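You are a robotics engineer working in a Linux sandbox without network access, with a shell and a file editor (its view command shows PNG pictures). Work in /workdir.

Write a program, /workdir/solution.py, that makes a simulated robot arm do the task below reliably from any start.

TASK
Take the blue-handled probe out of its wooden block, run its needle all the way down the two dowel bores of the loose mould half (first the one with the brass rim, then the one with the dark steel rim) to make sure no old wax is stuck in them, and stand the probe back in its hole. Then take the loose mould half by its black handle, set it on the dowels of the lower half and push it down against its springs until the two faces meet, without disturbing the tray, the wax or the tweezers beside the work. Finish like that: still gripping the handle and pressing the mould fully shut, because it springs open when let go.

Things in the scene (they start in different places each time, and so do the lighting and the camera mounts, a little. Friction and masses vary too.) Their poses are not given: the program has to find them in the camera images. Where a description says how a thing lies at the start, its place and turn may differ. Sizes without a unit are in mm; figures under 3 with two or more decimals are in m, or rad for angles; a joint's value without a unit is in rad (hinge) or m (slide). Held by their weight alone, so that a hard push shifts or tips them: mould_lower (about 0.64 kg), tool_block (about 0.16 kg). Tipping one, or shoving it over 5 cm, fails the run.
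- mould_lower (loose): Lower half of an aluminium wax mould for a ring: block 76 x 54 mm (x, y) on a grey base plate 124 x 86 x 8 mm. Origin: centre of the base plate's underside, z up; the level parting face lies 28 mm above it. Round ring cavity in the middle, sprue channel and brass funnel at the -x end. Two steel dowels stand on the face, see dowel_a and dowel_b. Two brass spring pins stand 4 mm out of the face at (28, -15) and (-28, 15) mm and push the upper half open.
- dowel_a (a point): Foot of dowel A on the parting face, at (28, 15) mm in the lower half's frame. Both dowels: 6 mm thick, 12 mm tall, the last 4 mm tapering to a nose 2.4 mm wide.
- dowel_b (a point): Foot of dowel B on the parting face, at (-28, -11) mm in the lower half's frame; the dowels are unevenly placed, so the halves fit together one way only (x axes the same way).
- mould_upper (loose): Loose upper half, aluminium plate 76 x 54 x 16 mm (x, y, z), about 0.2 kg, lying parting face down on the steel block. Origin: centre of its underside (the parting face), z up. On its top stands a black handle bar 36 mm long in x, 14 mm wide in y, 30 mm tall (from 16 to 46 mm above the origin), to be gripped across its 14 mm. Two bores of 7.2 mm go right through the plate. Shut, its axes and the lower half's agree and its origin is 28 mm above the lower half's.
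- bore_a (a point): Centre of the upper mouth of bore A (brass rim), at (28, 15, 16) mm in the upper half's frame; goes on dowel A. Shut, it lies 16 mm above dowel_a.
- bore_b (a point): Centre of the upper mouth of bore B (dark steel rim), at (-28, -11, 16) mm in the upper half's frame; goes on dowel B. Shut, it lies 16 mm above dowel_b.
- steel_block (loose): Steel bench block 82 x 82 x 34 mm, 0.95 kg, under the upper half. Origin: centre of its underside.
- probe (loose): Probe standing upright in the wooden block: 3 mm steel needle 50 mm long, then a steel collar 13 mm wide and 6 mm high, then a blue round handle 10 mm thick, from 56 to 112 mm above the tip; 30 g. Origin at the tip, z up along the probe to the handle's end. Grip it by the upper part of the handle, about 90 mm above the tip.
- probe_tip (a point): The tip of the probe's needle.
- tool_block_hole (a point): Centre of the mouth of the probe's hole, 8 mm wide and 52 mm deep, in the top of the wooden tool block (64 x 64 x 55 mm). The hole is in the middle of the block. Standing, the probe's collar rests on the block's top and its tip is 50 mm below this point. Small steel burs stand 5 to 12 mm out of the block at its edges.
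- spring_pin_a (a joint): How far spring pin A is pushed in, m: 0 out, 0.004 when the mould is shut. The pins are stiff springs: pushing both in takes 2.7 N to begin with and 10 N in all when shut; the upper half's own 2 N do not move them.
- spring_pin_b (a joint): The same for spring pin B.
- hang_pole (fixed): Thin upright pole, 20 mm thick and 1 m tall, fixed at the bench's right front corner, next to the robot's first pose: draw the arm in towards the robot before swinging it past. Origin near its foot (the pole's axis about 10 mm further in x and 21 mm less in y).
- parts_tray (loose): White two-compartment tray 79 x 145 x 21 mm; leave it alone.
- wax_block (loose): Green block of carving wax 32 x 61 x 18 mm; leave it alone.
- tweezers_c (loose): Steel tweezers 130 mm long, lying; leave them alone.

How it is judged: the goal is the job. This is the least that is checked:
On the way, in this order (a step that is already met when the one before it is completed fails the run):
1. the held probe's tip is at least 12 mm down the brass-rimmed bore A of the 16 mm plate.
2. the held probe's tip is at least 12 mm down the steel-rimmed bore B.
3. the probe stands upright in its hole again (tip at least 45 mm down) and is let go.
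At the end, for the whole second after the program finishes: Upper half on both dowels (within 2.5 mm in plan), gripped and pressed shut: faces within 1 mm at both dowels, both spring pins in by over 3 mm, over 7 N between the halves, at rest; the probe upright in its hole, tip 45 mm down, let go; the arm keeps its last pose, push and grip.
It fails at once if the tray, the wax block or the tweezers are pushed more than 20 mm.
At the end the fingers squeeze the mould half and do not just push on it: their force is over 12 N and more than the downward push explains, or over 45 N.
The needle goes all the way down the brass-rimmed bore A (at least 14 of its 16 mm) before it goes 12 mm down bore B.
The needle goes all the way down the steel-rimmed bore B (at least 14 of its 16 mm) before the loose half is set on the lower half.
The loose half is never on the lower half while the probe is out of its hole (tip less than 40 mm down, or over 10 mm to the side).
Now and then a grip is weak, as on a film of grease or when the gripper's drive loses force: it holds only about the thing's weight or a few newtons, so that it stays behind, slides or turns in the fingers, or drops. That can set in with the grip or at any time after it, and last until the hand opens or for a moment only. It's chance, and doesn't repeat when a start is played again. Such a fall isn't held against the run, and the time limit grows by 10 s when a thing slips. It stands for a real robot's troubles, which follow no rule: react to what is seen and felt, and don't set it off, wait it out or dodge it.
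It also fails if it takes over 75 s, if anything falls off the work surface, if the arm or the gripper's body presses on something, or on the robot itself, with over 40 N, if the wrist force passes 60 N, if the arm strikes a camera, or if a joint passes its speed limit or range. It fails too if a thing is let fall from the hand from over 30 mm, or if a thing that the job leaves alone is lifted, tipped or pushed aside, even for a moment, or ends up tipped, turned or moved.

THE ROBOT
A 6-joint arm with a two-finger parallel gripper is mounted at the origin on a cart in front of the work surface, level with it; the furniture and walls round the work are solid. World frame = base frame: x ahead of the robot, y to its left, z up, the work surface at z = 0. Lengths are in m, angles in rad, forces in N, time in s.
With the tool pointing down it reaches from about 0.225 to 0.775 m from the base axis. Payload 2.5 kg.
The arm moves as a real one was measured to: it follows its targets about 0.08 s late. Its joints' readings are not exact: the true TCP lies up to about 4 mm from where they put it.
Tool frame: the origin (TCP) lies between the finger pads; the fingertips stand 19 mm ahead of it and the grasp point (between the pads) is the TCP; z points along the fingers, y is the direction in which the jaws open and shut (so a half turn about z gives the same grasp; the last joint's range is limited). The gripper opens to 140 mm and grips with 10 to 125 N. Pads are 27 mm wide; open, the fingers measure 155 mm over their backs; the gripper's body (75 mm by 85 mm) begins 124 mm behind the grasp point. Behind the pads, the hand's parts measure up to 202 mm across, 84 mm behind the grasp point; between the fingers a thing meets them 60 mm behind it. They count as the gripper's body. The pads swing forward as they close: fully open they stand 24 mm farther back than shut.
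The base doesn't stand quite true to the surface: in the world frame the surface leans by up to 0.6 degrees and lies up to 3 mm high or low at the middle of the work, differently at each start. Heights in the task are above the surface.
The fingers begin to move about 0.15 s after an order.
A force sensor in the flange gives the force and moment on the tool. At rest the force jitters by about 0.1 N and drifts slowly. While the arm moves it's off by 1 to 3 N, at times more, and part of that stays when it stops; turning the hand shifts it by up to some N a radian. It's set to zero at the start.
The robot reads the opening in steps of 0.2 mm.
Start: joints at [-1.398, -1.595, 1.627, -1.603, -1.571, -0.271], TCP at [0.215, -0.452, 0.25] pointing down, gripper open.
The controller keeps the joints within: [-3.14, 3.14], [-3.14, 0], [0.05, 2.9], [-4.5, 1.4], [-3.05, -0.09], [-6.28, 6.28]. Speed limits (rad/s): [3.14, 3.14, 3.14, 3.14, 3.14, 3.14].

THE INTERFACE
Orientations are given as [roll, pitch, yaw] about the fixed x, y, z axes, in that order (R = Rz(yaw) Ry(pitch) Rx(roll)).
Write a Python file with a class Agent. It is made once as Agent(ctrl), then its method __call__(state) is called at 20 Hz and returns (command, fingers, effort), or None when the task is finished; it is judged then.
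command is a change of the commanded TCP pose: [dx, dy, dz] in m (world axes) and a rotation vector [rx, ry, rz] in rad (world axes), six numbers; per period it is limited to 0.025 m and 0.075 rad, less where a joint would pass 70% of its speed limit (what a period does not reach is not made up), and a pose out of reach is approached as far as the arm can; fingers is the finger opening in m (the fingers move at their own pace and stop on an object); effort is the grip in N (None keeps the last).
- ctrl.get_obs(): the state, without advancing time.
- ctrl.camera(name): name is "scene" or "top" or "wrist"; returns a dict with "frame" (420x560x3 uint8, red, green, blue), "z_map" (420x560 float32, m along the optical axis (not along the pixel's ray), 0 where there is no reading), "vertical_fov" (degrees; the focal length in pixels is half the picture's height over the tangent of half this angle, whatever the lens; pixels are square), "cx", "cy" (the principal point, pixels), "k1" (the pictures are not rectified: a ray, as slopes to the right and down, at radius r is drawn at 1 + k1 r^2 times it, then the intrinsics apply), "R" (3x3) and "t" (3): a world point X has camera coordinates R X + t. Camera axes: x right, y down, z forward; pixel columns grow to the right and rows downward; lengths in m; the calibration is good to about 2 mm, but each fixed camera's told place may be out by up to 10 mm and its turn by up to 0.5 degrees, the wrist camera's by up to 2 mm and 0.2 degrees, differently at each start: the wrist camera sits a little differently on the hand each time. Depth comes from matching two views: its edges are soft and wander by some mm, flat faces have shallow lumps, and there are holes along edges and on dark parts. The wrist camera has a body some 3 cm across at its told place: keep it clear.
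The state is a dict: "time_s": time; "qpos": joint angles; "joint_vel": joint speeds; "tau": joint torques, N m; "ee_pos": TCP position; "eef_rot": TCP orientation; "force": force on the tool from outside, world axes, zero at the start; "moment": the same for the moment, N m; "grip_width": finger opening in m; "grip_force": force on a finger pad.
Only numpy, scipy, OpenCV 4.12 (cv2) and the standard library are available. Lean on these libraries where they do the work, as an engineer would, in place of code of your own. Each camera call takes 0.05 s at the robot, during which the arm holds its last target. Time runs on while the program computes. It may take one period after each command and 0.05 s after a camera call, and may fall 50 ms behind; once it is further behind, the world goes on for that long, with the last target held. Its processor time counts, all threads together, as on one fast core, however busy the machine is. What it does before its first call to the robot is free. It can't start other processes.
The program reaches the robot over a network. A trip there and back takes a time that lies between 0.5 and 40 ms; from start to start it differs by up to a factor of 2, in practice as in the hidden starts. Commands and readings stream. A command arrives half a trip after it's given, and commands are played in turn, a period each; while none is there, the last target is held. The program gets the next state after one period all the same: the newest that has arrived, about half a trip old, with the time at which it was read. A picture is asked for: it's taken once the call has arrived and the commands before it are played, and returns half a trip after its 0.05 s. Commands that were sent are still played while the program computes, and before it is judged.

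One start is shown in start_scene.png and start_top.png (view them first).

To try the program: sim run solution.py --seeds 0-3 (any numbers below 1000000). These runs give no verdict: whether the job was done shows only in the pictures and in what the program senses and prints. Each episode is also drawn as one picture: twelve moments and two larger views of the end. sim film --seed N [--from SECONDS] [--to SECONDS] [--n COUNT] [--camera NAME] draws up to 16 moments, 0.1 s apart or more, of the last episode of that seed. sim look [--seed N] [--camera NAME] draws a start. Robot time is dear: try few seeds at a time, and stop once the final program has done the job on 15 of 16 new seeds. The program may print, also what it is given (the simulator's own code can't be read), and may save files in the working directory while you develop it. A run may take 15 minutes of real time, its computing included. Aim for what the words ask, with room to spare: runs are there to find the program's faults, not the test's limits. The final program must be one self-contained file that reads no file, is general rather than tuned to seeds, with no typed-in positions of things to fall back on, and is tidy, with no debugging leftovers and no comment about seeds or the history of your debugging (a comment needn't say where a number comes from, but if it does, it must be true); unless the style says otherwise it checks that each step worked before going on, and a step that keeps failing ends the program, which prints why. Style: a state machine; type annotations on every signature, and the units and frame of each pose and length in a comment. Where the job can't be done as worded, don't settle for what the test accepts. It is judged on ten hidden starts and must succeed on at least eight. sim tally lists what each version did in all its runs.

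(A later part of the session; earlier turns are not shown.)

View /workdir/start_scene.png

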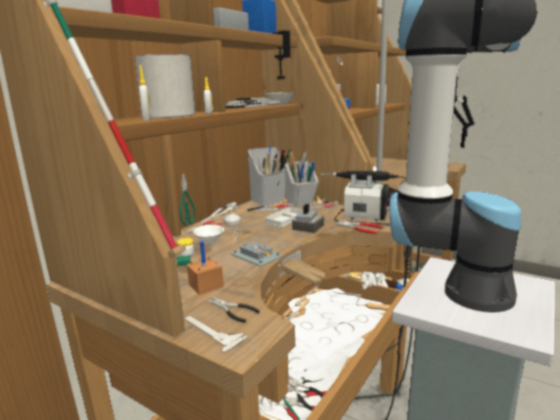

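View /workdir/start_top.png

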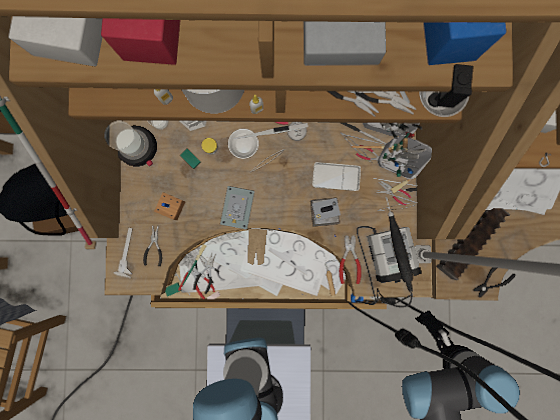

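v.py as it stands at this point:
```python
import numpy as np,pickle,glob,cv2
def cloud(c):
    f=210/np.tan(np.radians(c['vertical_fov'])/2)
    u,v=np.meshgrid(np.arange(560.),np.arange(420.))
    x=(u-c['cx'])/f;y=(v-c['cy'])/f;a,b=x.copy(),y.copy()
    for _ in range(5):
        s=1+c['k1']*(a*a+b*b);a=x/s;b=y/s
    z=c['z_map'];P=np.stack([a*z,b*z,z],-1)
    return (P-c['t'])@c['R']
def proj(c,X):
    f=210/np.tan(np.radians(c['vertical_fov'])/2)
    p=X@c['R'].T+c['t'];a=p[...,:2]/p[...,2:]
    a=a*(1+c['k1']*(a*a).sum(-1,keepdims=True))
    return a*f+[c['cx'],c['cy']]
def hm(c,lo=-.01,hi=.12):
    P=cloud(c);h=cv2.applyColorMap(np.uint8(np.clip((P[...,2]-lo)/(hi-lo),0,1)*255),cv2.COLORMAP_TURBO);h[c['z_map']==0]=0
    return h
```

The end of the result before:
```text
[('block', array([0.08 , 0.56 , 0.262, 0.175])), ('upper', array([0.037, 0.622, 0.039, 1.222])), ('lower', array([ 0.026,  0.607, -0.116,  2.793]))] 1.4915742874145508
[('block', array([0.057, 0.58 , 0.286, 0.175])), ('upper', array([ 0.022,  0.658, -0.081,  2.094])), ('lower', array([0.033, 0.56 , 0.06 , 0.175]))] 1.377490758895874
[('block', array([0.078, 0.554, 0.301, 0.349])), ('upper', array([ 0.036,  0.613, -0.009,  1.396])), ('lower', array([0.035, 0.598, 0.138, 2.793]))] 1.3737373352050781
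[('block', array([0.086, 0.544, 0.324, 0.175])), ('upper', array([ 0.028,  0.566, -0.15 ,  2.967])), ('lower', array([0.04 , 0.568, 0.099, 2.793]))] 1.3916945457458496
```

```bash
cd /workdir; (cat v.py | sed -n '1,10p'; sed -n '3,/^if __name__/p' coarse.py | sed '$d'; cat <<'E'
import pickle,time
from scipy.spatial.transform import Rotation as Ro
def down(y): return Ro.from_euler('xyz',[np.pi,0,y])
class Agent:
    def __init__(s,c): s.c=c; s.g=s.run(); s.w=.14; s.log=[]
    def __call__(s,st):
        s.st=st; s.log.append(st)
        return next(s.g,None)
    def move(s,p,yaw,v=.35):
        p0,y0=s.p.copy(),s.y
        T=max(np.linalg.norm(p-p0)/v*1.5,abs(yaw-y0)/1.3*1.5,.4);n=int(T/.05)+1
        for i in range(1,n+1):
            u=i/n;u=u*u*(3-2*u);q=p0+(p-p0)*u;y=y0+(yaw-y0)*u
            d=np.r_[q-s.p,0,0,y-s.y];s.p,s.y=q,y
            yield d,s.w,40
    def wait(s,n):
        for _ in range(n): yield np.zeros(6),s.w,40
    def run(s):
        s.p=s.st['ee_pos'].copy();s.y=s.st['eef_rot'][2]
        top=s.c.camera('top');H=hmap(top);o={n:find(H,n) for n in M};print(o,s.st['time_s'])
        D={'top':top,'o':o,'v':[]}
        yield from s.move(np.array([.36,-.15,.25]),-2.2)
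        for n,z in(('lower',.09),('upper',.12),('block',.16)):
            for yaw in ((-np.pi,-np.pi/2) if n!='upper' else (-np.pi/2,-np.pi)):
                p=np.array([o[n][1],o[n][2],z])
                if np.linalg.norm(p[:2]-s.p[:2])>.02: yield from s.move(np.r_[p[:2],max(z,s.p[2],.13)],yaw)
                yield from s.move(p,yaw)
                yield from s.wait(6)
                D['v'].append((n,s.c.camera('wrist'),s.st))
            yield from s.move(np.r_[s.p[:2],.17],s.y)
        s.w=.03;yield from s.wait(30)
        D['v'].append(('shut',s.c.camera('wrist'),s.st))
        s.w=.0;yield from s.wait(20)
        D['v'].append(('shut',s.c.camera('wrist'),s.st))
        D['log']=s.log;print(s.p,s.st['ee_pos'])
        pickle.dump(D,open('d/look_%d.pkl'%(o['lower'][2]*1000),'wb'))
E
) > look.py; sim run look.py --seeds 0-1
python3 - <<'E'
from v import *
for k,f in enumerate(sorted(glob.glob('d/look*'))):
    D=pickle.load(open(f,'rb'));print(f)
    ims=[c['frame'][...,::-1] for n,c,s in D['v']]
    cv2.imwrite('l%d.png'%k,np.vstack([np.hstack(ims[i:i+2]) for i in(0,2,4,6)]))
    ims=[cv2.resize(np.vstack([c['frame'][130:310,170:370,::-1],hm(c,0,.09)[130:310,170:370]]),None,fx=3,fy=3,interpolation=cv2.INTER_CUBIC) for n,c,s in D['v'][0:6:2]]
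    cv2.imwrite('z%d.png'%k,np.hstack(ims))
E
```

View /workdir/l0.png

View /workdir/z0.png

View /workdir/z1.png

```text
seed 0: stopped at 0.00 s: the program stopped with an error, or used up its computing time (0.0 s)
  peaks (forces smoothed over 0.04 s; joint_speed as a share of its limit): {'wrist_N': 0.0, 'joint_speed': 0.0}
  printed:
    Traceback (most recent call last):
      File "/workdir/look.py", line 11
        CELL=0.003
        ^^^^
    IndentationError: expected an indented block after function definition on line 10
seed 1: stopped at 0.00 s: the program stopped with an error, or used up its computing time (0.0 s)
  peaks (forces smoothed over 0.04 s; joint_speed as a share of its limit): {'wrist_N': 0.0, 'joint_speed': 0.0}
  printed:
    Traceback (most recent call last):
      File "/workdir/look.py", line 11
        CELL=0.003
        ^^^^
    IndentationError: expected an indented block after function definition on line 10
2 run
```

```text
The path /workdir/l0.png does not exist. Please provide a valid path.
```

```text
The path /workdir/z0.png does not exist. Please provide a valid path.
```

```text
The path /workdir/z1.png does not exist. Please provide a valid path.
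```

```bash
cd /workdir; sed -i 10d look.py; python3 -c "import look" && sim run look.py --seeds 0-1
python3 - <<'E'
from v import *
for k,f in enumerate(sorted(glob.glob('d/look*'))):
    D=pickle.load(open(f,'rb'));print(f)
    ims=[c['frame'][...,::-1] for n,c,s in D['v']]
    cv2.imwrite('l%d.png'%k,np.vstack([np.hstack(ims[i:i+2]) for i in(0,2,4,6)]))
    ims=[cv2.resize(np.vstack([c['frame'][130:310,170:370,::-1],hm(c,0,.09)[130:310,170:370]]),None,fx=3,fy=3,interpolation=cv2.INTER_CUBIC) for n,c,s in D['v'][0:6:2]]
    cv2.imwrite('z%d.png'%k,np.hstack(ims))
E
```

View /workdir/l0.png

View /workdir/z0.png

View /workdir/z1.png

```text
seed 0: ran (20.82 s, 1.06 s of it while the program computed)
  peaks (forces smoothed over 0.04 s; joint_speed as a share of its limit): {'wrist_N': 2.17, 'joint_speed': 0.57}
  printed:
    {'block': (np.float32(0.07097567), np.float64(0.5505), np.float64(0.29750000000000004), np.float64(0.3490658503988659)), 'upper': (np.float32(0.03317886), np.float64(0.6134999999999999), np.float64(-0.008500000000000008), np.float64(1.5707963267948966)), 'lower': (np.float32(0.040456664), np.float64(0.5985), np.float64(0.1385), np.float64(2.792526803190927))} 0.0
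    [0.5505 0.2975 0.17  ] [0.55049637 0.29750253 0.16999972]
seed 1: ran (21.81 s, 1.16 s of it while the program computed)
  peaks (forces smoothed over 0.04 s; joint_speed as a share of its limit): {'wrist_N': 2.06, 'joint_speed': 0.57}
  printed:
    {'block': (np.float32(0.07813335), np.float64(0.5445), np.float64(0.32449999999999996), np.float64(0.17453292519943295)), 'upper': (np.float32(0.032852676), np.float64(0.5655), np.float64(-0.14950000000000002), np.float64(2.792526803190927)), 'lower': (np.float32(0.030378748), np.float64(0.5685), np.float64(0.09949999999999998), np.float64(2.792526803190927))} 0.0
    [0.5445 0.3245 0.17  ] [0.54449439 0.3245037  0.16999905]
seed 0 drawn, picture: /workdir/pics/film_8_0.png
seed 1 drawn, picture: /workdir/pics/film_8_1.png
2 run
d/look_138.pkl
d/look_99.pkl
```

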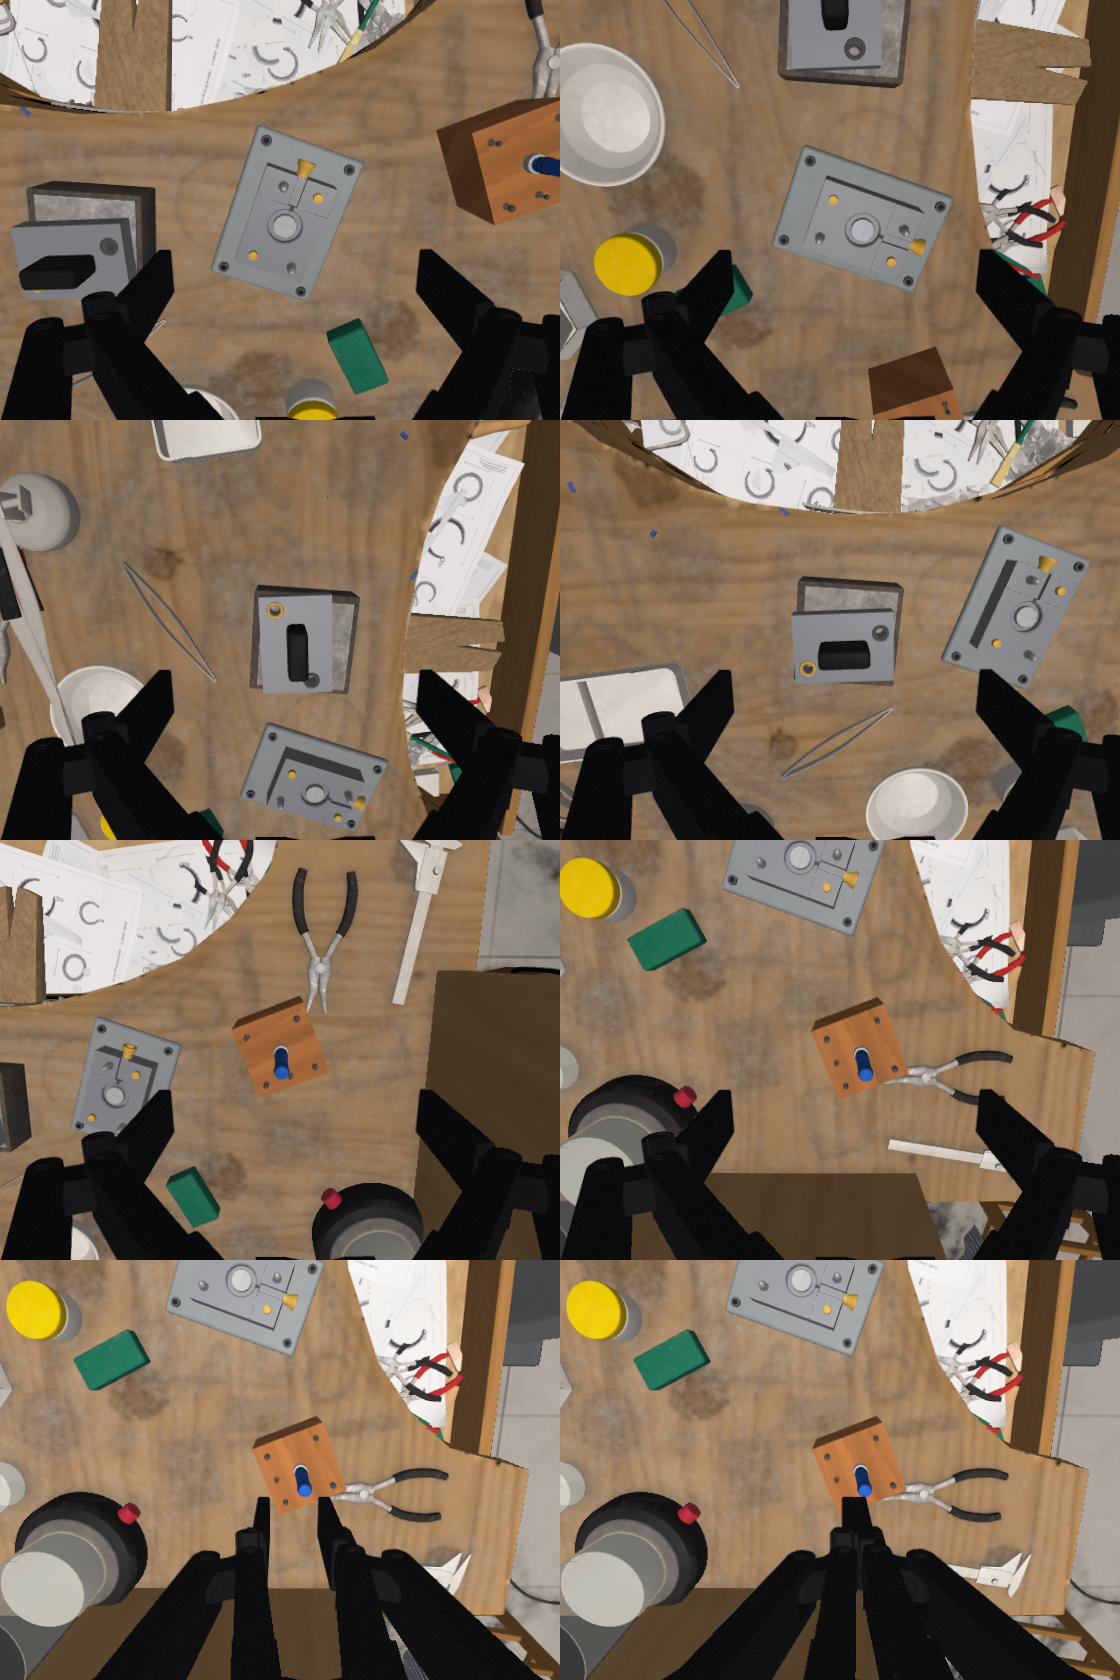

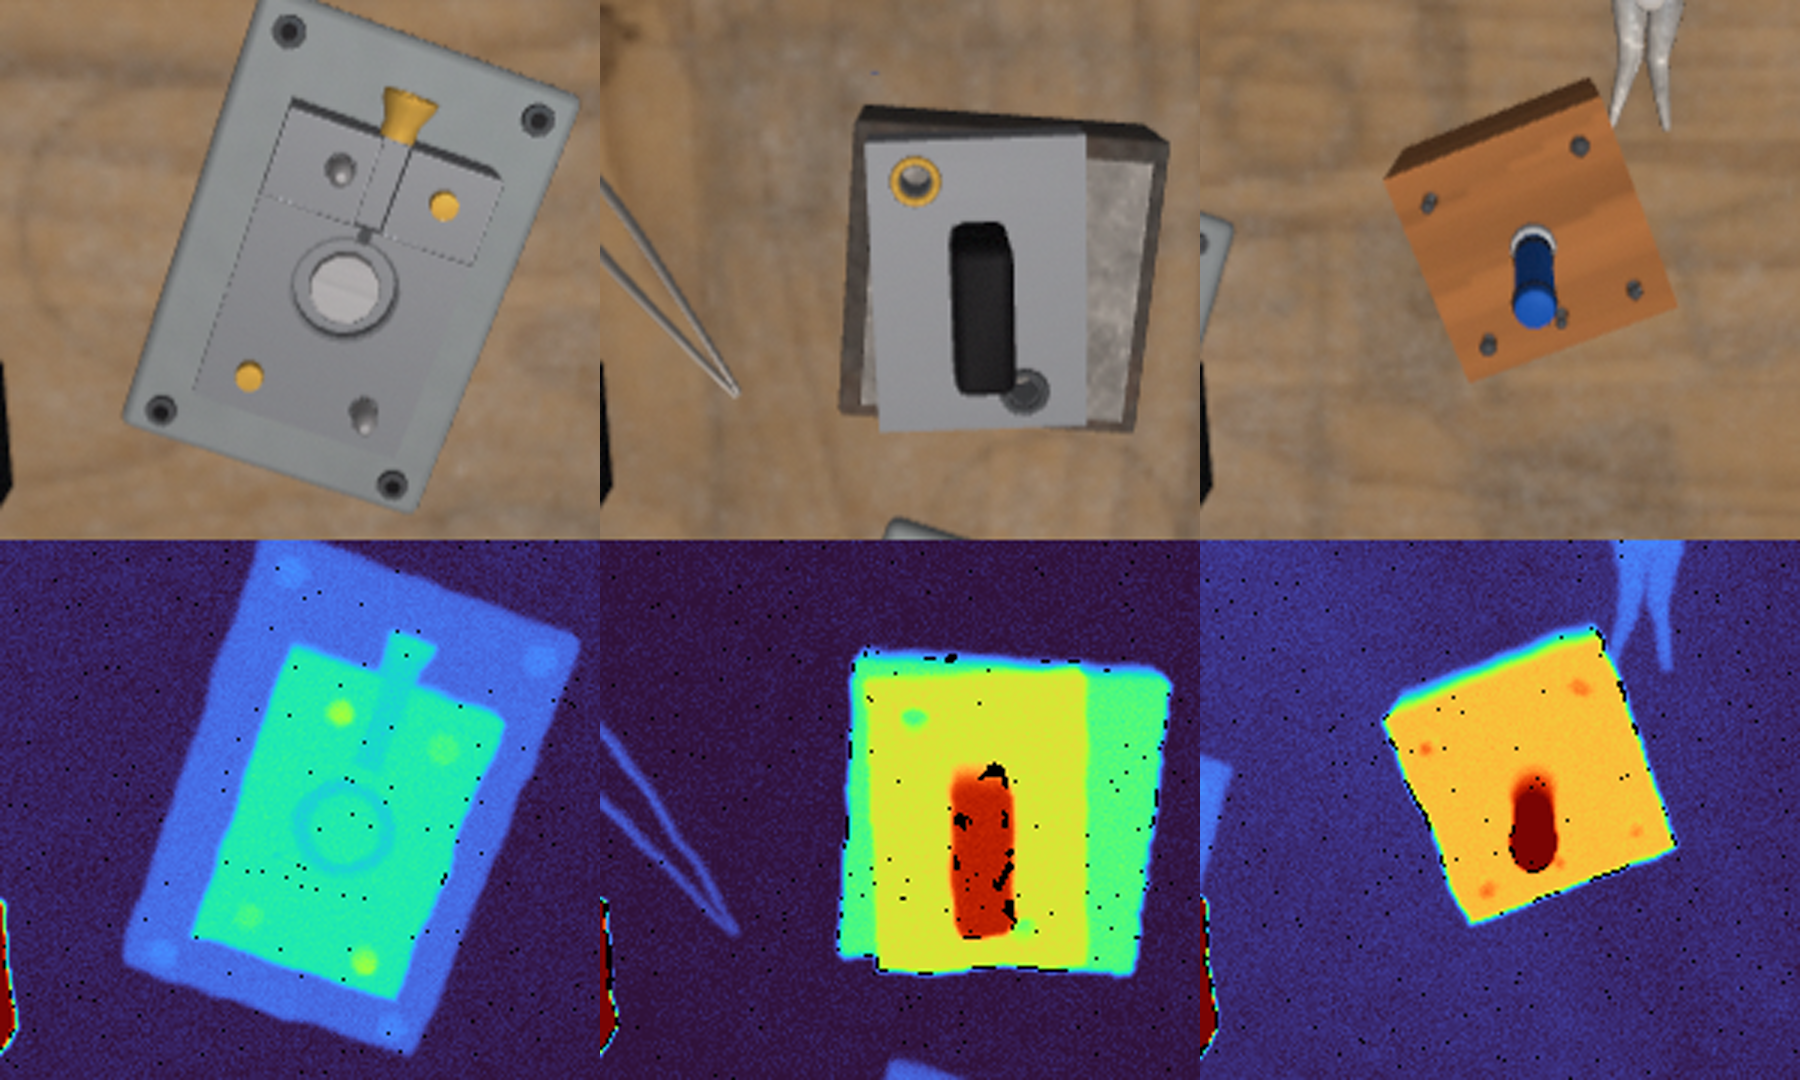

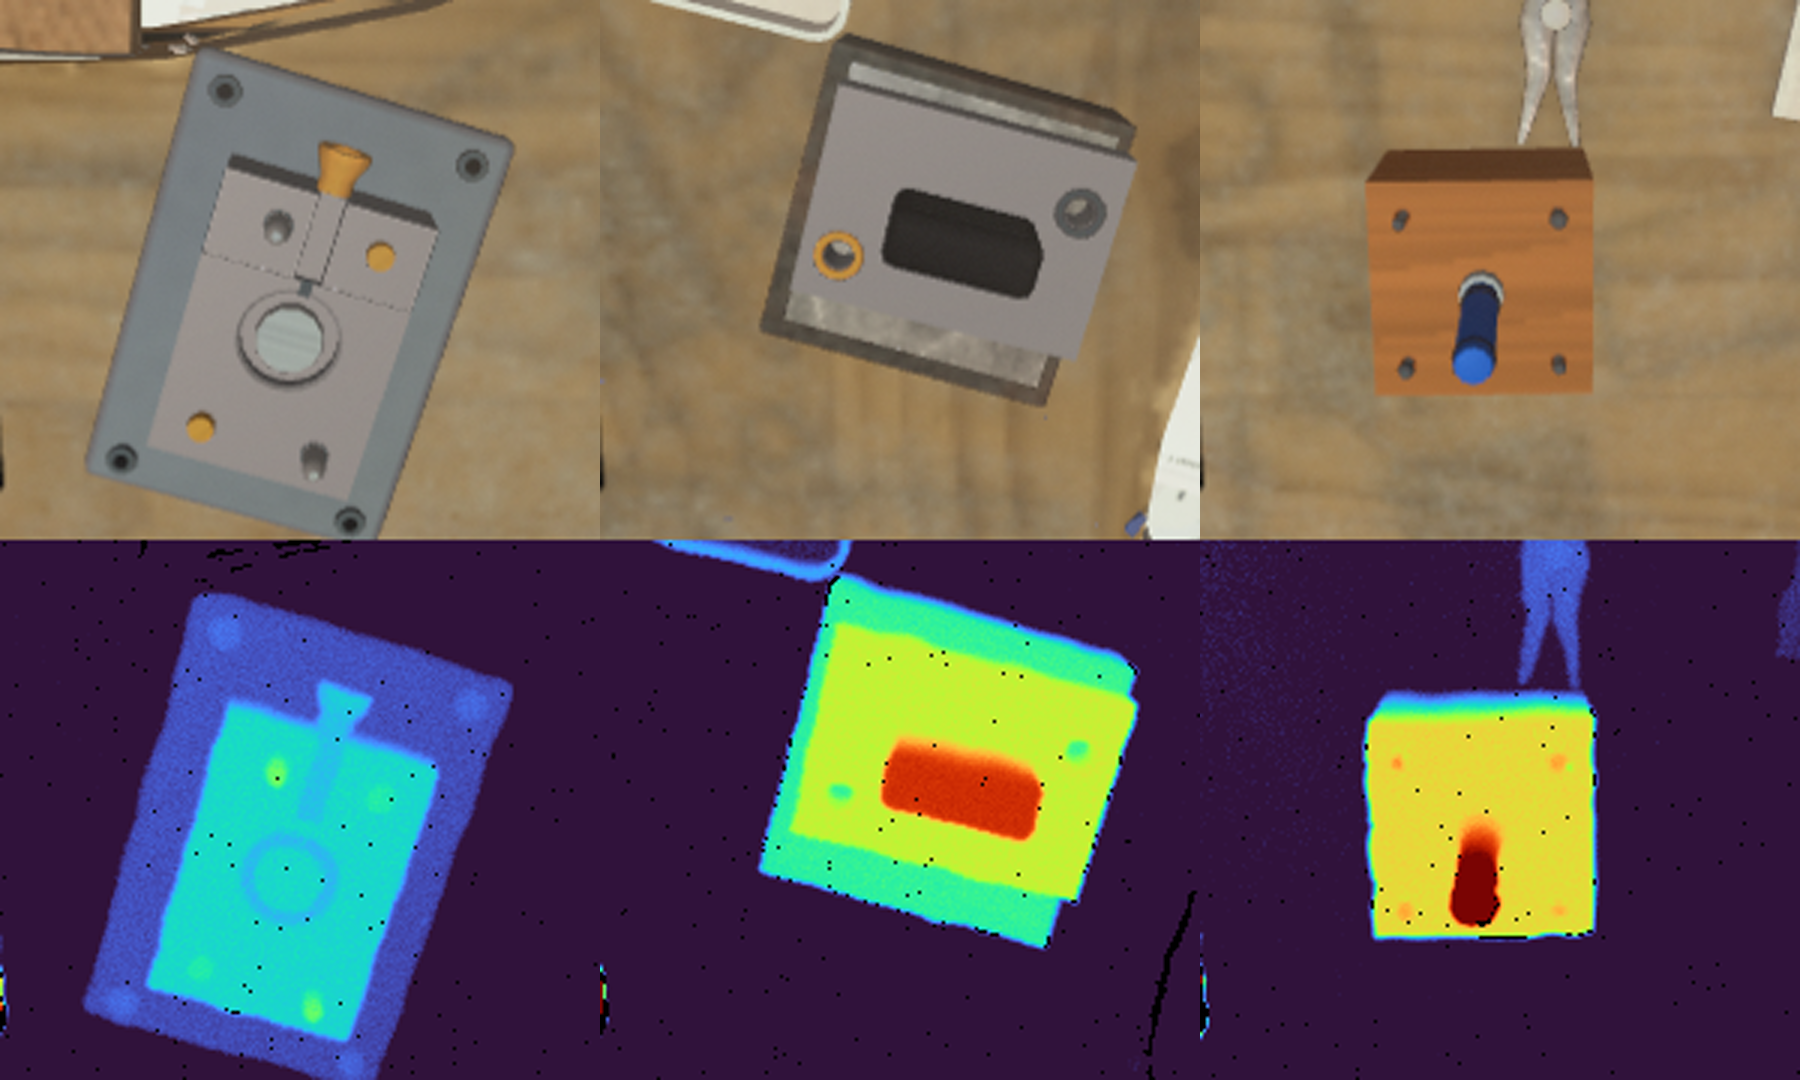

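```bash
cd /workdir; cat > p1.py <<'E'
from __future__ import annotations

from dataclasses import dataclass
from enum import Enum, auto
from functools import lru_cache
from typing import Any, Callable, Generator, Optional

import cv2
import numpy as np
from scipy.optimize import least_squares
from scipy.spatial.transform import Rotation

cv2.setNumThreads(1)

Array = np.ndarray
Command = tuple[Array, float, float]
Motion = Generator[Command, None, Any]

UP = np.array([0.0, 0.0, 1.0])

# Mould, m, in each half's own frame.
PLATE = np.array([0.076, 0.054])
PLATE_THICKNESS = 0.016
HANDLE_HEIGHT = 0.030
FACE_HEIGHT = 0.028
BORES = np.array([[0.028, 0.015, 0.0], [-0.028, -0.011, 0.0]])
PINS = np.array([[0.028, -0.015, 0.004], [-0.028, 0.015, 0.004]])
FUNNEL = np.array([-0.044, 0.0, 0.0])
BLOCK_HEIGHT = 0.055
PROBE_LENGTH = 0.112
NEEDLE_LENGTH = 0.050


@dataclass
class Pose:
    """A frame: origin p (m) and axes R (columns), in the world frame unless said otherwise."""

    p: Array
    R: Array

    def apply(self, local: Array) -> Array:
        return local @ self.R.T + self.p

    def local(self, points: Array) -> Array:
        return (points - self.p) @ self.R

    def __matmul__(self, other: Pose) -> Pose:
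        return Pose(self.apply(other.p), self.R @ other.R)

    def inverse(self) -> Pose:
        return Pose(-self.p @ self.R, self.R.T)

    def shifted(self, offset: Array) -> Pose:
        return Pose(self.p + offset, self.R)


def unit(v: Array) -> Array:
    return v / np.linalg.norm(v)


def axes(z: Array, x: Array) -> Array:
    """Right-handed axes with the given z and with x as near the given one as can be."""
    z = unit(z)
    y = unit(np.cross(z, x))
    return np.column_stack([np.cross(y, z), y, z])


def heading(angle: float) -> Array:
    return np.array([np.cos(angle), np.sin(angle), 0.0])


@lru_cache(maxsize=4)
def pixel_rays(shape: tuple[int, int], focal: float, cx: float, cy: float, k1: float) -> Array:
    """Every pixel's ray in the camera frame, scaled to z = 1."""
    pixels = np.dstack(np.meshgrid(np.arange(shape[1]), np.arange(shape[0]))).astype(np.float32)
    matrix = np.array([[focal, 0, cx], [0, focal, cy], [0, 0, 1]])
    slopes = cv2.undistortPoints(pixels.reshape(-1, 1, 2), matrix, np.array([k1, 0, 0, 0]))
    return np.dstack([slopes.reshape(*shape, 2), np.ones(shape, np.float32)])


class View:
    """One picture with its depth, as world points (m)."""

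    def __init__(self, shot: dict[str, Any]) -> None:
        self.rgb = shot["frame"].astype(np.float32)
        self.depth = shot["z_map"]
        self.R, self.t = np.asarray(shot["R"]), np.asarray(shot["t"])
        self.eye = -self.t @ self.R
        self.focal = self.depth.shape[0] / 2 / np.tan(np.radians(shot["vertical_fov"]) / 2)
        self.centre, self.k1 = np.array([shot["cx"], shot["cy"]]), shot["k1"]
        self.rays = pixel_rays(self.depth.shape, self.focal, *self.centre, self.k1)
        self.valid = self.depth > 0
        self.points = cv2.transform(self.rays * self.depth[..., None], np.column_stack([self.R.T, self.eye]))

    def project(self, points: Array) -> Array:
        cam = points @ self.R.T + self.t
        slopes = cam[..., :2] / cam[..., 2:]
        return slopes * (1 + self.k1 * (slopes**2).sum(-1, keepdims=True)) * self.focal + self.centre

    def sample(self, points: Array) -> Array:
        pixels = np.atleast_2d(self.project(points)).astype(np.float32)
        rgb = cv2.remap(self.rgb, pixels.reshape(-1, pixels.shape[-2], 2), None, cv2.INTER_LINEAR)
        return rgb.reshape(points.shape)

    def near(self, spot: Array, radius: float) -> Array:
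        return self.valid & (np.hypot(self.points[..., 0] - spot[0], self.points[..., 1] - spot[1]) < radius)


def brightness(rgb: Array) -> Array:
    return rgb.mean(-1)


def darkness(rgb: Array) -> Array:
    return -np.log(brightness(rgb) + 10)


def brassiness(rgb: Array) -> Array:
    return (rgb[..., 0] - rgb[..., 2]) / 150


def is_blue(rgb: Array) -> Array:
    return (rgb[..., 2] > 1.6 * rgb[..., 0] + 12) & (rgb[..., 2] > 1.25 * rgb[..., 1])


def fit_plane(points: Array, level: float, bands: tuple[float, ...]) -> Optional[Pose]:
    """The near-level plane through the points that lie about `level` high (z, m)."""
    design = np.column_stack([points[:, :2], np.ones(len(points))])
    plane = np.array([0.0, 0.0, level])
    for band in bands:
        inside = abs(design @ plane - points[:, 2]) < band
        if inside.sum() < 150:
            return None
        plane = np.linalg.lstsq(design[inside], points[inside, 2], rcond=None)[0]
    return Pose(points[inside].mean(0, dtype=float), axes(np.array([-plane[0], -plane[1], 1.0]), heading(0.0)))


def find_surface(view: View, spot: Array, radius: float) -> Optional[Pose]:
    points = view.points[view.near(spot, radius)][::5]
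    low = points[abs(points[:, 2]) < 0.02]
    return fit_plane(low, np.median(low[:, 2]), (0.008, 0.005, 0.003, 0.002)) if len(low) else None


def find_face(view: View, spot: Array, surface: Pose, height: float) -> Optional[tuple[Pose, Array]]:
    close = view.near(spot, 0.065)
    heights = np.full(close.shape, np.inf)
    heights[close] = surface.local(view.points[close])[:, 2]
    mask = cv2.morphologyEx((abs(heights - height) < 0.0045).astype(np.uint8), cv2.MORPH_OPEN, np.ones((3, 3)))
    count, labels, stats, _ = cv2.connectedComponentsWithStats(mask)
    if count < 2 or stats[1:, cv2.CC_STAT_AREA].max() < 800:
        return None
    face = surface.local(view.points[labels == 1 + stats[1:, cv2.CC_STAT_AREA].argmax()])
    centre, size, angle = cv2.minAreaRect(face[:, :2].astype(np.float32))
    angle = np.radians(angle + (90 if size[1] > size[0] else 0))
    local = Pose(np.array([*centre, np.median(face[:, 2])]), axes(UP, heading(angle)))
    return surface @ local, np.sort(size)[::-1]


def find_ring(view: View, guess: Pose, feature: Callable[[Array], Array], inner: float, outer: float,
              reach: float = 0.004) -> tuple[Array, float]:
    step, margin = 0.0002, 0.0018
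    half = round((outer + margin) / step)
    radius = np.hypot(*np.mgrid[-half:half + 1, -half:half + 1]) * step
    ring, around = (radius >= inner) & (radius < outer), (radius >= outer) & (radius < outer + margin)
    kernel = (ring / ring.sum() - around / around.sum()).astype(np.float32)
    span = half + round(reach / step)
    grid = np.dstack([*np.mgrid[-span:span + 1, -span:span + 1] * step, np.zeros((2 * span + 1,) * 2)])
    response = cv2.matchTemplate(feature(view.sample(guess.apply(grid))), kernel, cv2.TM_CCORR)
    peak = np.argwhere(response >= response.max() - 0.03 * abs(response.max())).mean(0)
    return guess.apply(np.append((peak + half - span) * step, 0.0)), float(response.max())


def pose_from_pair(seen: Array, model: Array, normal: Array) -> Pose:
    turn = axes(normal, seen[0] - seen[1]) @ axes(UP, model[0] - model[1]).T
    return Pose(seen.mean(0) - turn @ model.mean(0), turn)

HALF_TURN = Pose(np.zeros(3), np.diag([-1.0, -1.0, 1.0]))
E
cat > t1.py <<'E'
from p1 import *
import glob,pickle,time
np.set_printoptions(precision=2,suppress=True,linewidth=170)
for f in sorted(glob.glob('d/look*')):
    D=pickle.load(open(f,'rb'))
    for n,c,s in D['v'][:6]:
        t=time.time();v=View(c);spot=np.array([*D['o'][n][1:3],0]);S=find_surface(v,spot,.2)
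        F,size=find_face(v,spot,S,dict(lower=.028,upper=.05,block=.055)[n])
        print(n,'surf',S.R[:2,2]*57.3,'h',S.local(F.p)[2]*1e3,F.p*1e3,size*1e3)
        if n=='lower':
            F=max((F,F@HALF_TURN),key=lambda F:brassiness(v.sample(F.apply(FUNNEL[None])))[0])
            r=[find_ring(v,Pose(F.apply(p),F.R),brassiness,0,.003) for p in PINS];M=PINS
        elif n=='upper':
            F=max((F,F@HALF_TURN),key=lambda F:find_ring(v,Pose(F.apply(BORES[0]),F.R),brassiness,.0038,.0056)[1])
            r=[find_ring(v,Pose(F.apply(p),F.R),g,.0038,.0056) for p,g in zip(BORES,(brassiness,darkness))];M=BORES
        else: continue
        seen=np.array([a for a,b in r]);P=pose_from_pair(seen,M,F.R[:,2])
        print('   ',P.p*1e3,np.degrees(np.arctan2(P.R[1,0],P.R[0,0])),[b for a,b in r],1e3*(np.linalg.norm(seen[0]-seen[1])-np.linalg.norm(M[0]-M[1])),time.time()-t)
    L=D['log'];g=np.array([[s['time_s'],s['grip_width']*1e3,s['grip_force'],*s['force']] for s in L]);print(g[-52::3])
E
python3 t1.py
```

```text
lower surf [0.25 0.13] h 29.56864027991725 [588.43 135.48  31.27] [89.2  55.64]
    [591.66 133.5   31.26] -19.346848006821297 [0.6544720530509949, 0.728522777557373] -0.08466041778940059 0.06863141059875488
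lower surf [ 0.06 -0.06] h 29.563611506549023 [585.22 137.57  31.24] [87.95 57.07]
    [588.72 135.47  31.24] -19.512371458731785 [0.32620036602020264, 0.3396751880645752] -0.09419930591256231 0.03530311584472656
upper surf [ 0.07 -0.03] h 51.94489168763031 [609.72 -11.81  52.56] [79.37 54.44]
    [609.55 -13.05  52.56] -87.51502744494407 [0.4454672932624817, 0.3140798807144165] -0.49142890550549906 0.046776533126831055
upper surf [0.24 0.19] h 51.91850032858828 [612.23 -14.24  52.58] [76.69 57.23]
    [610.91 -14.56  52.58] -87.3038385753799 [0.4463557302951813, 0.371776282787323] -0.23363764811400178 0.046501874923706055
block surf [0.12 0.3 ] h 56.38672460320741 [543.59 289.47  59.36] [65.37 64.52]
block surf [-0.01  0.05] h 56.35912841380595 [541.46 291.38  59.29] [65.39 64.33]
[[ 16.84 140.07   0.     3.77  -1.12  -0.28]
 [ 16.99 140.07   0.     3.39  -1.94  -0.25]
 [ 17.14 119.83   0.     3.55  -1.41  -0.55]
 [ 17.29  82.34   0.     3.41  -2.04  -0.43]
 [ 17.44  44.85   0.     3.36  -1.74  -0.42]
 [ 17.59  29.9    0.     3.51  -1.48  -0.34]
 [ 17.74  29.9    0.     3.17  -1.76  -0.24]
 [ 17.89  29.9    0.     3.23  -1.51  -0.28]
 [ 18.04  29.9    0.     3.35  -1.66  -0.39]
 [ 18.19  29.9    0.     3.28  -1.75  -0.18]
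 [ 18.34  29.9    0.     3.42  -1.89  -0.48]
 [ 18.55  29.9    0.     3.48  -1.61  -0.37]
 [ 18.7    9.66   0.     3.54  -1.74  -0.41]
 [ 18.85   0.     0.     3.42  -1.84  -0.27]
 [ 19.     0.     0.     3.21  -2.    -0.29]
 [ 19.15   0.     0.     3.67  -1.69  -0.43]
 [ 19.3    0.     0.     3.19  -1.75  -0.32]
 [ 19.45   0.     0.     3.19  -1.72  -0.2 ]]
lower surf [0.73 0.37] h 29.56980205437308 [572.72  82.23  27.31] [89.78 55.04]
    [576.11  80.69  27.27] -16.939594680111057 [0.5384899377822876, 0.5230377912521362] -0.06923977173881046 0.034377336502075195
lower surf [0.69 0.26] h 29.557735244274372 [571.91  86.21  27.27] [87.9  56.21]
    [575.38  83.89  27.24] -17.094479326770735 [0.32164493203163147, 0.2814549505710602] -2.7755575615628914e-14 0.03226184844970703
upper surf [0.73 0.27] h 51.89440948567167 [ 566.55 -168.11   49.63] [77.16 56.78]
    [ 566.55 -169.24   49.64] -14.326731689795839 [0.39292311668395996, 0.23451247811317444] -0.25135129266457695 0.04773354530334473
upper surf [0.76 0.37] h 51.890812421396625 [ 566.56 -172.16   49.68] [78.99 55.78]
    [ 565.53 -171.78   49.69] -15.122710845655275 [0.39739370346069336, 0.31886550784111023] 0.31995510346055633 0.04917287826538086
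block surf [0.55 0.54] h 56.38943389463936 [551.97 301.26  54.82] [65.89 63.16]
block surf [0.53 0.37] h 56.39950964772117 [552.91 305.67  54.77] [65.7  63.67]
[[ 17.69 140.07   0.    -1.92  -0.14  -0.63]
 [ 17.84 140.07   0.    -2.08   0.14   0.04]
 [ 17.99 119.83   0.    -2.01  -0.04  -0.57]
 [ 18.14  82.34   0.    -2.05  -0.3   -0.47]
 [ 18.29  44.85   0.    -2.13  -0.23  -0.22]
 [ 18.44  29.9    0.    -2.11   0.01   0.2 ]
 [ 18.59  29.9    0.    -2.18  -0.04  -0.06]
 [ 18.74  29.9    0.    -2.18   0.08  -0.06]
 [ 18.89  29.9    0.    -2.09  -0.15  -0.19]
 [ 19.04  29.9    0.    -2.05  -0.31  -0.19]
 [ 19.19  29.9    0.    -1.98  -0.05  -0.08]
 [ 19.4   29.9    0.    -2.01  -0.12  -0.1 ]
 [ 19.55   9.66   0.    -2.09   0.01  -0.09]
 [ 19.7    0.     0.    -2.01  -0.32   0.03]
 [ 19.85   0.     0.    -2.16  -0.2    0.04]
 [ 20.     0.     0.    -2.14   0.07  -0.14]
 [ 20.15   0.     0.    -2.33  -0.39  -0.25]
 [ 20.3    0.     0.    -2.27  -0.15  -0.31]]
```

```bash
cd /workdir; cat > t2.py <<'E'
from p1 import *
import glob,pickle,time
np.set_printoptions(precision=2,suppress=True,linewidth=170)
for f in sorted(glob.glob('d/look*')):
    D=pickle.load(open(f,'rb'))
    for n,c,s in D['v']:
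        v=View(c);T=Pose(s['ee_pos'],Rotation.from_euler('xyz',s['eef_rot']).as_matrix())
        P=T.local(v.points[v.valid]);k=(abs(P[:,0])<.025)&(abs(P[:,1])<.09)&(P[:,2]>-.03)&(P[:,2]<.03)
        Q=P[k]*1e3; m=np.median(Q[:,1]) if s['grip_width']<.001 else 0
        mid=np.percentile(Q[:,1],[5,95]).mean()
        print(s['grip_width'],len(Q),mid,(Q[Q[:,1]>mid,1].mean()+Q[Q[:,1]<mid,1].mean())/2,np.percentile(Q[:,0],[50,95]),np.percentile(Q[:,2],99),T.local(v.eye)*1e3)
E
python3 t2.py
```

```text
0.14007 1659 0.34273891166492376 0.11136713188201242 [ 2.99 12.09] 14.867827184407213 [  83.22   -8.41 -204.24]
0.14007 1662 0.23677663558925133 0.014590010377204976 [ 1.98 12.22] 20.563619946696896 [  83.22   -8.41 -204.24]
0.14007 1594 -0.044702853446672464 -0.027505184080837353 [ 2.62 12.06] 19.290685289528643 [  83.22   -8.41 -204.24]
0.14007 1642 0.5231395314378489 -0.05304770082276633 [ 2.75 12.1 ] 17.69530420015699 [  83.22   -8.41 -204.23]
0.14007 1741 0.06138701891590159 -0.04802982655635191 [ 2.44 12.05] 18.286707841040037 [  83.22   -8.41 -204.24]
0.14007 1607 0.35263147140913276 0.026774382354645354 [ 2.94 12.13] 15.872244266420845 [  83.22   -8.41 -204.24]
0.0299 1223 2.728118039910166 -0.15217249005366185 [10.69 12.31] 28.05479001746382 [  83.22   -8.41 -204.23]
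0.0 717 2.896238446504006 2.717739804874408 [11.68 12.41] 24.756649710504806 [  83.22   -8.42 -204.23]
0.14007 1722 -1.3012757741307936 -1.6773188042853562 [ 2.8  12.61] 14.464966016889198 [  83.22   -8.41 -204.24]
0.14007 1645 -1.7681794457166475 -1.8575613055271845 [ 2.84 12.59] 15.381249067811932 [  83.22   -8.41 -204.24]
0.14007 1749 -1.7395715611099192 -1.8913662938682734 [ 2.99 12.52] 20.780101608705444 [  83.22   -8.42 -204.24]
0.14007 1719 -1.5628207304539075 -1.9032502590915996 [ 2.71 12.65] 14.341461087133334 [  83.22   -8.41 -204.23]
0.14007 1642 -1.4055341575989928 -1.7324273884822716 [ 4.06 12.58] 13.027182997199521 [  83.22   -8.41 -204.23]
0.14007 1753 -1.465495239588222 -1.8383382515585112 [ 3.27 12.7 ] 22.494699588710745 [  83.22   -8.41 -204.23]
0.0299 1299 0.9337220899829433 -1.6972179798286327 [10.93 12.74] 24.766296048469968 [  83.22   -8.41 -204.24]
0.0 851 0.47629544178602323 0.01576815871965298 [12.2  12.89] 26.333664960845447 [  83.22   -8.42 -204.23]
```

```bash
cd /workdir; (cat p1.py; sed -n '1,10p' look.py | tail -n +2; sed -n '3,/^if __name__/p' coarse.py | sed '$d'; cat <<'E'
import pickle
def down(n,x): return axes(-n,x)
class Agent:
    def __init__(s,c): s.c=c; s.g=s.run(); s.w=.14; s.e=40; s.log=[]; s.V=[]; s.tag=''
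    def __call__(s,st):
        s.st=st; s.log.append((s.tag,st,getattr(s,'T',None) and s.T.p.copy()))
        return next(s.g,None)
    def step(s,P):
        d=np.r_[P.p-s.T.p,Rotation.from_matrix(P.R@s.T.R.T).as_rotvec()];s.T=P
        return d,s.w,s.e
    def move(s,G,v=.35):
        A=s.T;r=Rotation.from_matrix(G.R@A.R.T).as_rotvec();L=np.linalg.norm(G.p-A.p)
        T=max(L/v*1.5,np.linalg.norm(r)/1.3*1.5,np.sqrt(6*L/1.5),.2);n=int(T/.05)+1
        for i in range(1,n+1):
            u=i/n;u=u*u*(3-2*u)
            yield s.step(Pose(A.p+(G.p-A.p)*u,Rotation.from_rotvec(r*u).as_matrix()@A.R))
    def wait(s,n):
        for _ in range(n): yield s.step(s.T)
    def look(s,name):
        yield from s.wait(6)
        c=s.c.camera('wrist');s.V.append((name,c,s.st));c=dict(c)
        c['t']=c['t']+c['R']@s.T.R[:,1]*s.dy
        return View(c)
    def touch(s,dist,v,F,tag):
        yield from s.wait(6);f0=s.st['force'].copy();s.tag=tag;z=s.T.R[:,2]
        for i in range(int(dist/v/.05)):
            if (s.st['force']-f0)[2]>F: break
            yield s.step(s.T.shifted(z*v*.05))
        yield from s.wait(8);s.tag=''
    def upper(s,v,spot):
        S=find_surface(v,spot,.2);F,_=find_face(v,spot,S,.0518)
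        F=max((F,F@HALF_TURN),key=lambda F:find_ring(v,Pose(F.apply(BORES[0]),F.R),brassiness,.0038,.0056)[1])
        r=[find_ring(v,Pose(F.apply(p),F.R),g,.0038,.0056) for p,g in zip(BORES,(brassiness,darkness))]
        return pose_from_pair(np.array([a for a,b in r]),BORES,F.R[:,2])
    def run(s):
        s.dy=0
        s.T=Pose(s.st['ee_pos'].copy(),Rotation.from_euler('xyz',s.st['eef_rot']).as_matrix())
        top=s.c.camera('top');H=hmap(top);o={n:find(H,n) for n in M};sp={n:np.array([*o[n][1:3],0]) for n in o}
        R0=down(UP,heading(np.pi))
        yield from s.move(Pose(np.array([.36,-.15,.25]),down(UP,heading(-2.2))))
        yield from s.move(Pose(sp['upper']+[.06,0,.12],R0))
        v=yield from s.look('upper')
        P=s.T.local(v.points[v.valid]);Q=P[(abs(P[:,0])<.025)&(abs(P[:,1])<.09)&(abs(P[:,2])<.03),1]
        s.dy=(Q[Q>0].mean()+Q[Q<0].mean())/2
        U=s.upper(v,sp['upper']);s.w=.04
        yield from s.move(s.T.shifted(UP*.04))
        yield from s.move(Pose(sp['block']+[.05,0,.16],R0))
        v=yield from s.look('block')
        S=find_surface(v,sp['block'],.2);B,_=find_face(v,sp['block'],S,.0564);n=S.R[:,2]
        cap,sc=find_ring(v,Pose(B.p+n*.062,B.R),lambda c:(c[...,2]-c[...,0])/150,0,.0048,.006)
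        print(s.dy,cap-B.p,sc);R1=down(n,heading(np.pi))
        yield from s.move(Pose(cap+n*.035,R1))
        G=Pose(cap-n*.022,R1)
        yield from s.move(G);yield from s.look('pregrip');s.w=0;s.tag='grip';yield from s.wait(10)
        yield from s.look('gripped')
        yield from s.move(G.shifted(n*.085));s.tag=''
        yield from s.look('lifted')
        for b in BORES:
            p=U.apply(b)+n*.09
            yield from s.move(Pose(p+n*.045,R1));yield from s.look('high')
            yield from s.move(Pose(p+n*.005,R1));yield from s.look('hover')
            yield from s.touch(.025,.01,3,'bore');print('depth',(p-s.T.p)@n)
            yield from s.look('in')
            yield from s.move(Pose(p+n*.045,R1))
        yield from s.move(G.shifted(n*.085+np.array([.03,0,0])));yield from s.look('hole')
        yield from s.move(G.shifted(n*.056));yield from s.look('holehover')
        yield from s.touch(.045,.03,3,'hole1');yield from s.touch(.015,.01,3,'hole');print('depth',(G.p-s.T.p)@n)
        s.w=.04;yield from s.wait(8);yield from s.move(G.shifted(n*.065));s.w=.14
        a=o['lower'][3];x=heading(a)*-np.sign(np.cos(a))
        yield from s.move(Pose(sp['lower']-x*.05+UP*.16,down(n,x)))
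        yield from s.move(s.T.shifted(-UP*.06));v=yield from s.look('lower')
        S=find_surface(v,sp['lower'],.2);F,_=find_face(v,sp['lower'],S,.0296)
        F=max((F,F@HALF_TURN),key=lambda F:brassiness(v.sample(F.apply(FUNNEL[None])))[0])
        L=pose_from_pair(np.array([find_ring(v,Pose(F.apply(p),F.R),brassiness,0,.003,.008)[0] for p in PINS]),PINS,F.R[:,2])
        sg=np.sign(L.R[:,0]@x)
        yield from s.move(Pose(U.p+n*.07,down(n,sg*U.R[:,0])));v=yield from s.look('upper2')
        U=s.upper(v,U.p);s.w=.04;yield from s.wait(6)
        G=Pose(U.p+U.R[:,2]*.024,down(U.R[:,2],sg*U.R[:,0]))
        yield from s.move(G);s.w=0;s.e=80;s.tag='grip2';yield from s.wait(10);yield from s.look('mgrip')
        yield from s.move(G.shifted(n*.03));s.tag='';yield from s.look('mlift')
        G=Pose(L.p+L.R[:,2]*.04,down(L.R[:,2],sg*L.R[:,0]))
        yield from s.move(G.shifted(n*.036));yield from s.move(G.shifted(n*.017));yield from s.look('mhover')
        yield from s.touch(.02,.006,14,'press');print('gap',(s.T.p-G.p)@n);yield from s.look('shut')
        pickle.dump(dict(V=s.V,log=s.log,top=top,dy=s.dy,o=o),open('d/full_%d.pkl'%(o['lower'][2]*1000),'wb'))
E
) | sed 's/getattr(s,.T.,None) and s.T.p.copy()/s.T.p.copy() if hasattr(s,"T") else None/' > g2.py; python3 -c "import g2" && sim run g2.py --seeds 0-1; ls d
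```

```text
seed 0: ran (42.8 s, 1.15 s of it while the program computed)
  peaks (forces smoothed over 0.04 s; joint_speed as a share of its limit): {'wrist_N': 16.22, 'joint_speed': 0.57}
  printed:
    -1.5748197343533332e-05 [-0.00024084  0.00019474  0.06200027] 1.3244925737380981
    depth 0.017500000000000578
    depth 0.017500000000000578
    depth 0.0010000000000001217
    gap -0.0012997602648246807
seed 1: ran (44.85 s, 1.17 s of it while the program computed)
  peaks (forces smoothed over 0.04 s; joint_speed as a share of its limit): {'wrist_N': 19.5, 'joint_speed': 0.57}
  printed:
    -0.001686581058816465 [8.47787473e-05 8.27514908e-04 6.19968723e-02] 1.1589475870132446
    depth 0.019999999999999553
    depth 0.019999999999999525
    depth 0.003999999999999975
    gap -0.0012997774212702904
seed 0 drawn, picture: /workdir/pics/film_10_0.png
seed 1 drawn, picture: /workdir/pics/film_10_1.png
2 run
full_138.pkl
full_99.pkl
look_138.pkl
look_99.pkl
start_225646990.pkl
start_225647012.pkl
start_225647094.pkl
start_225647171.pkl
```

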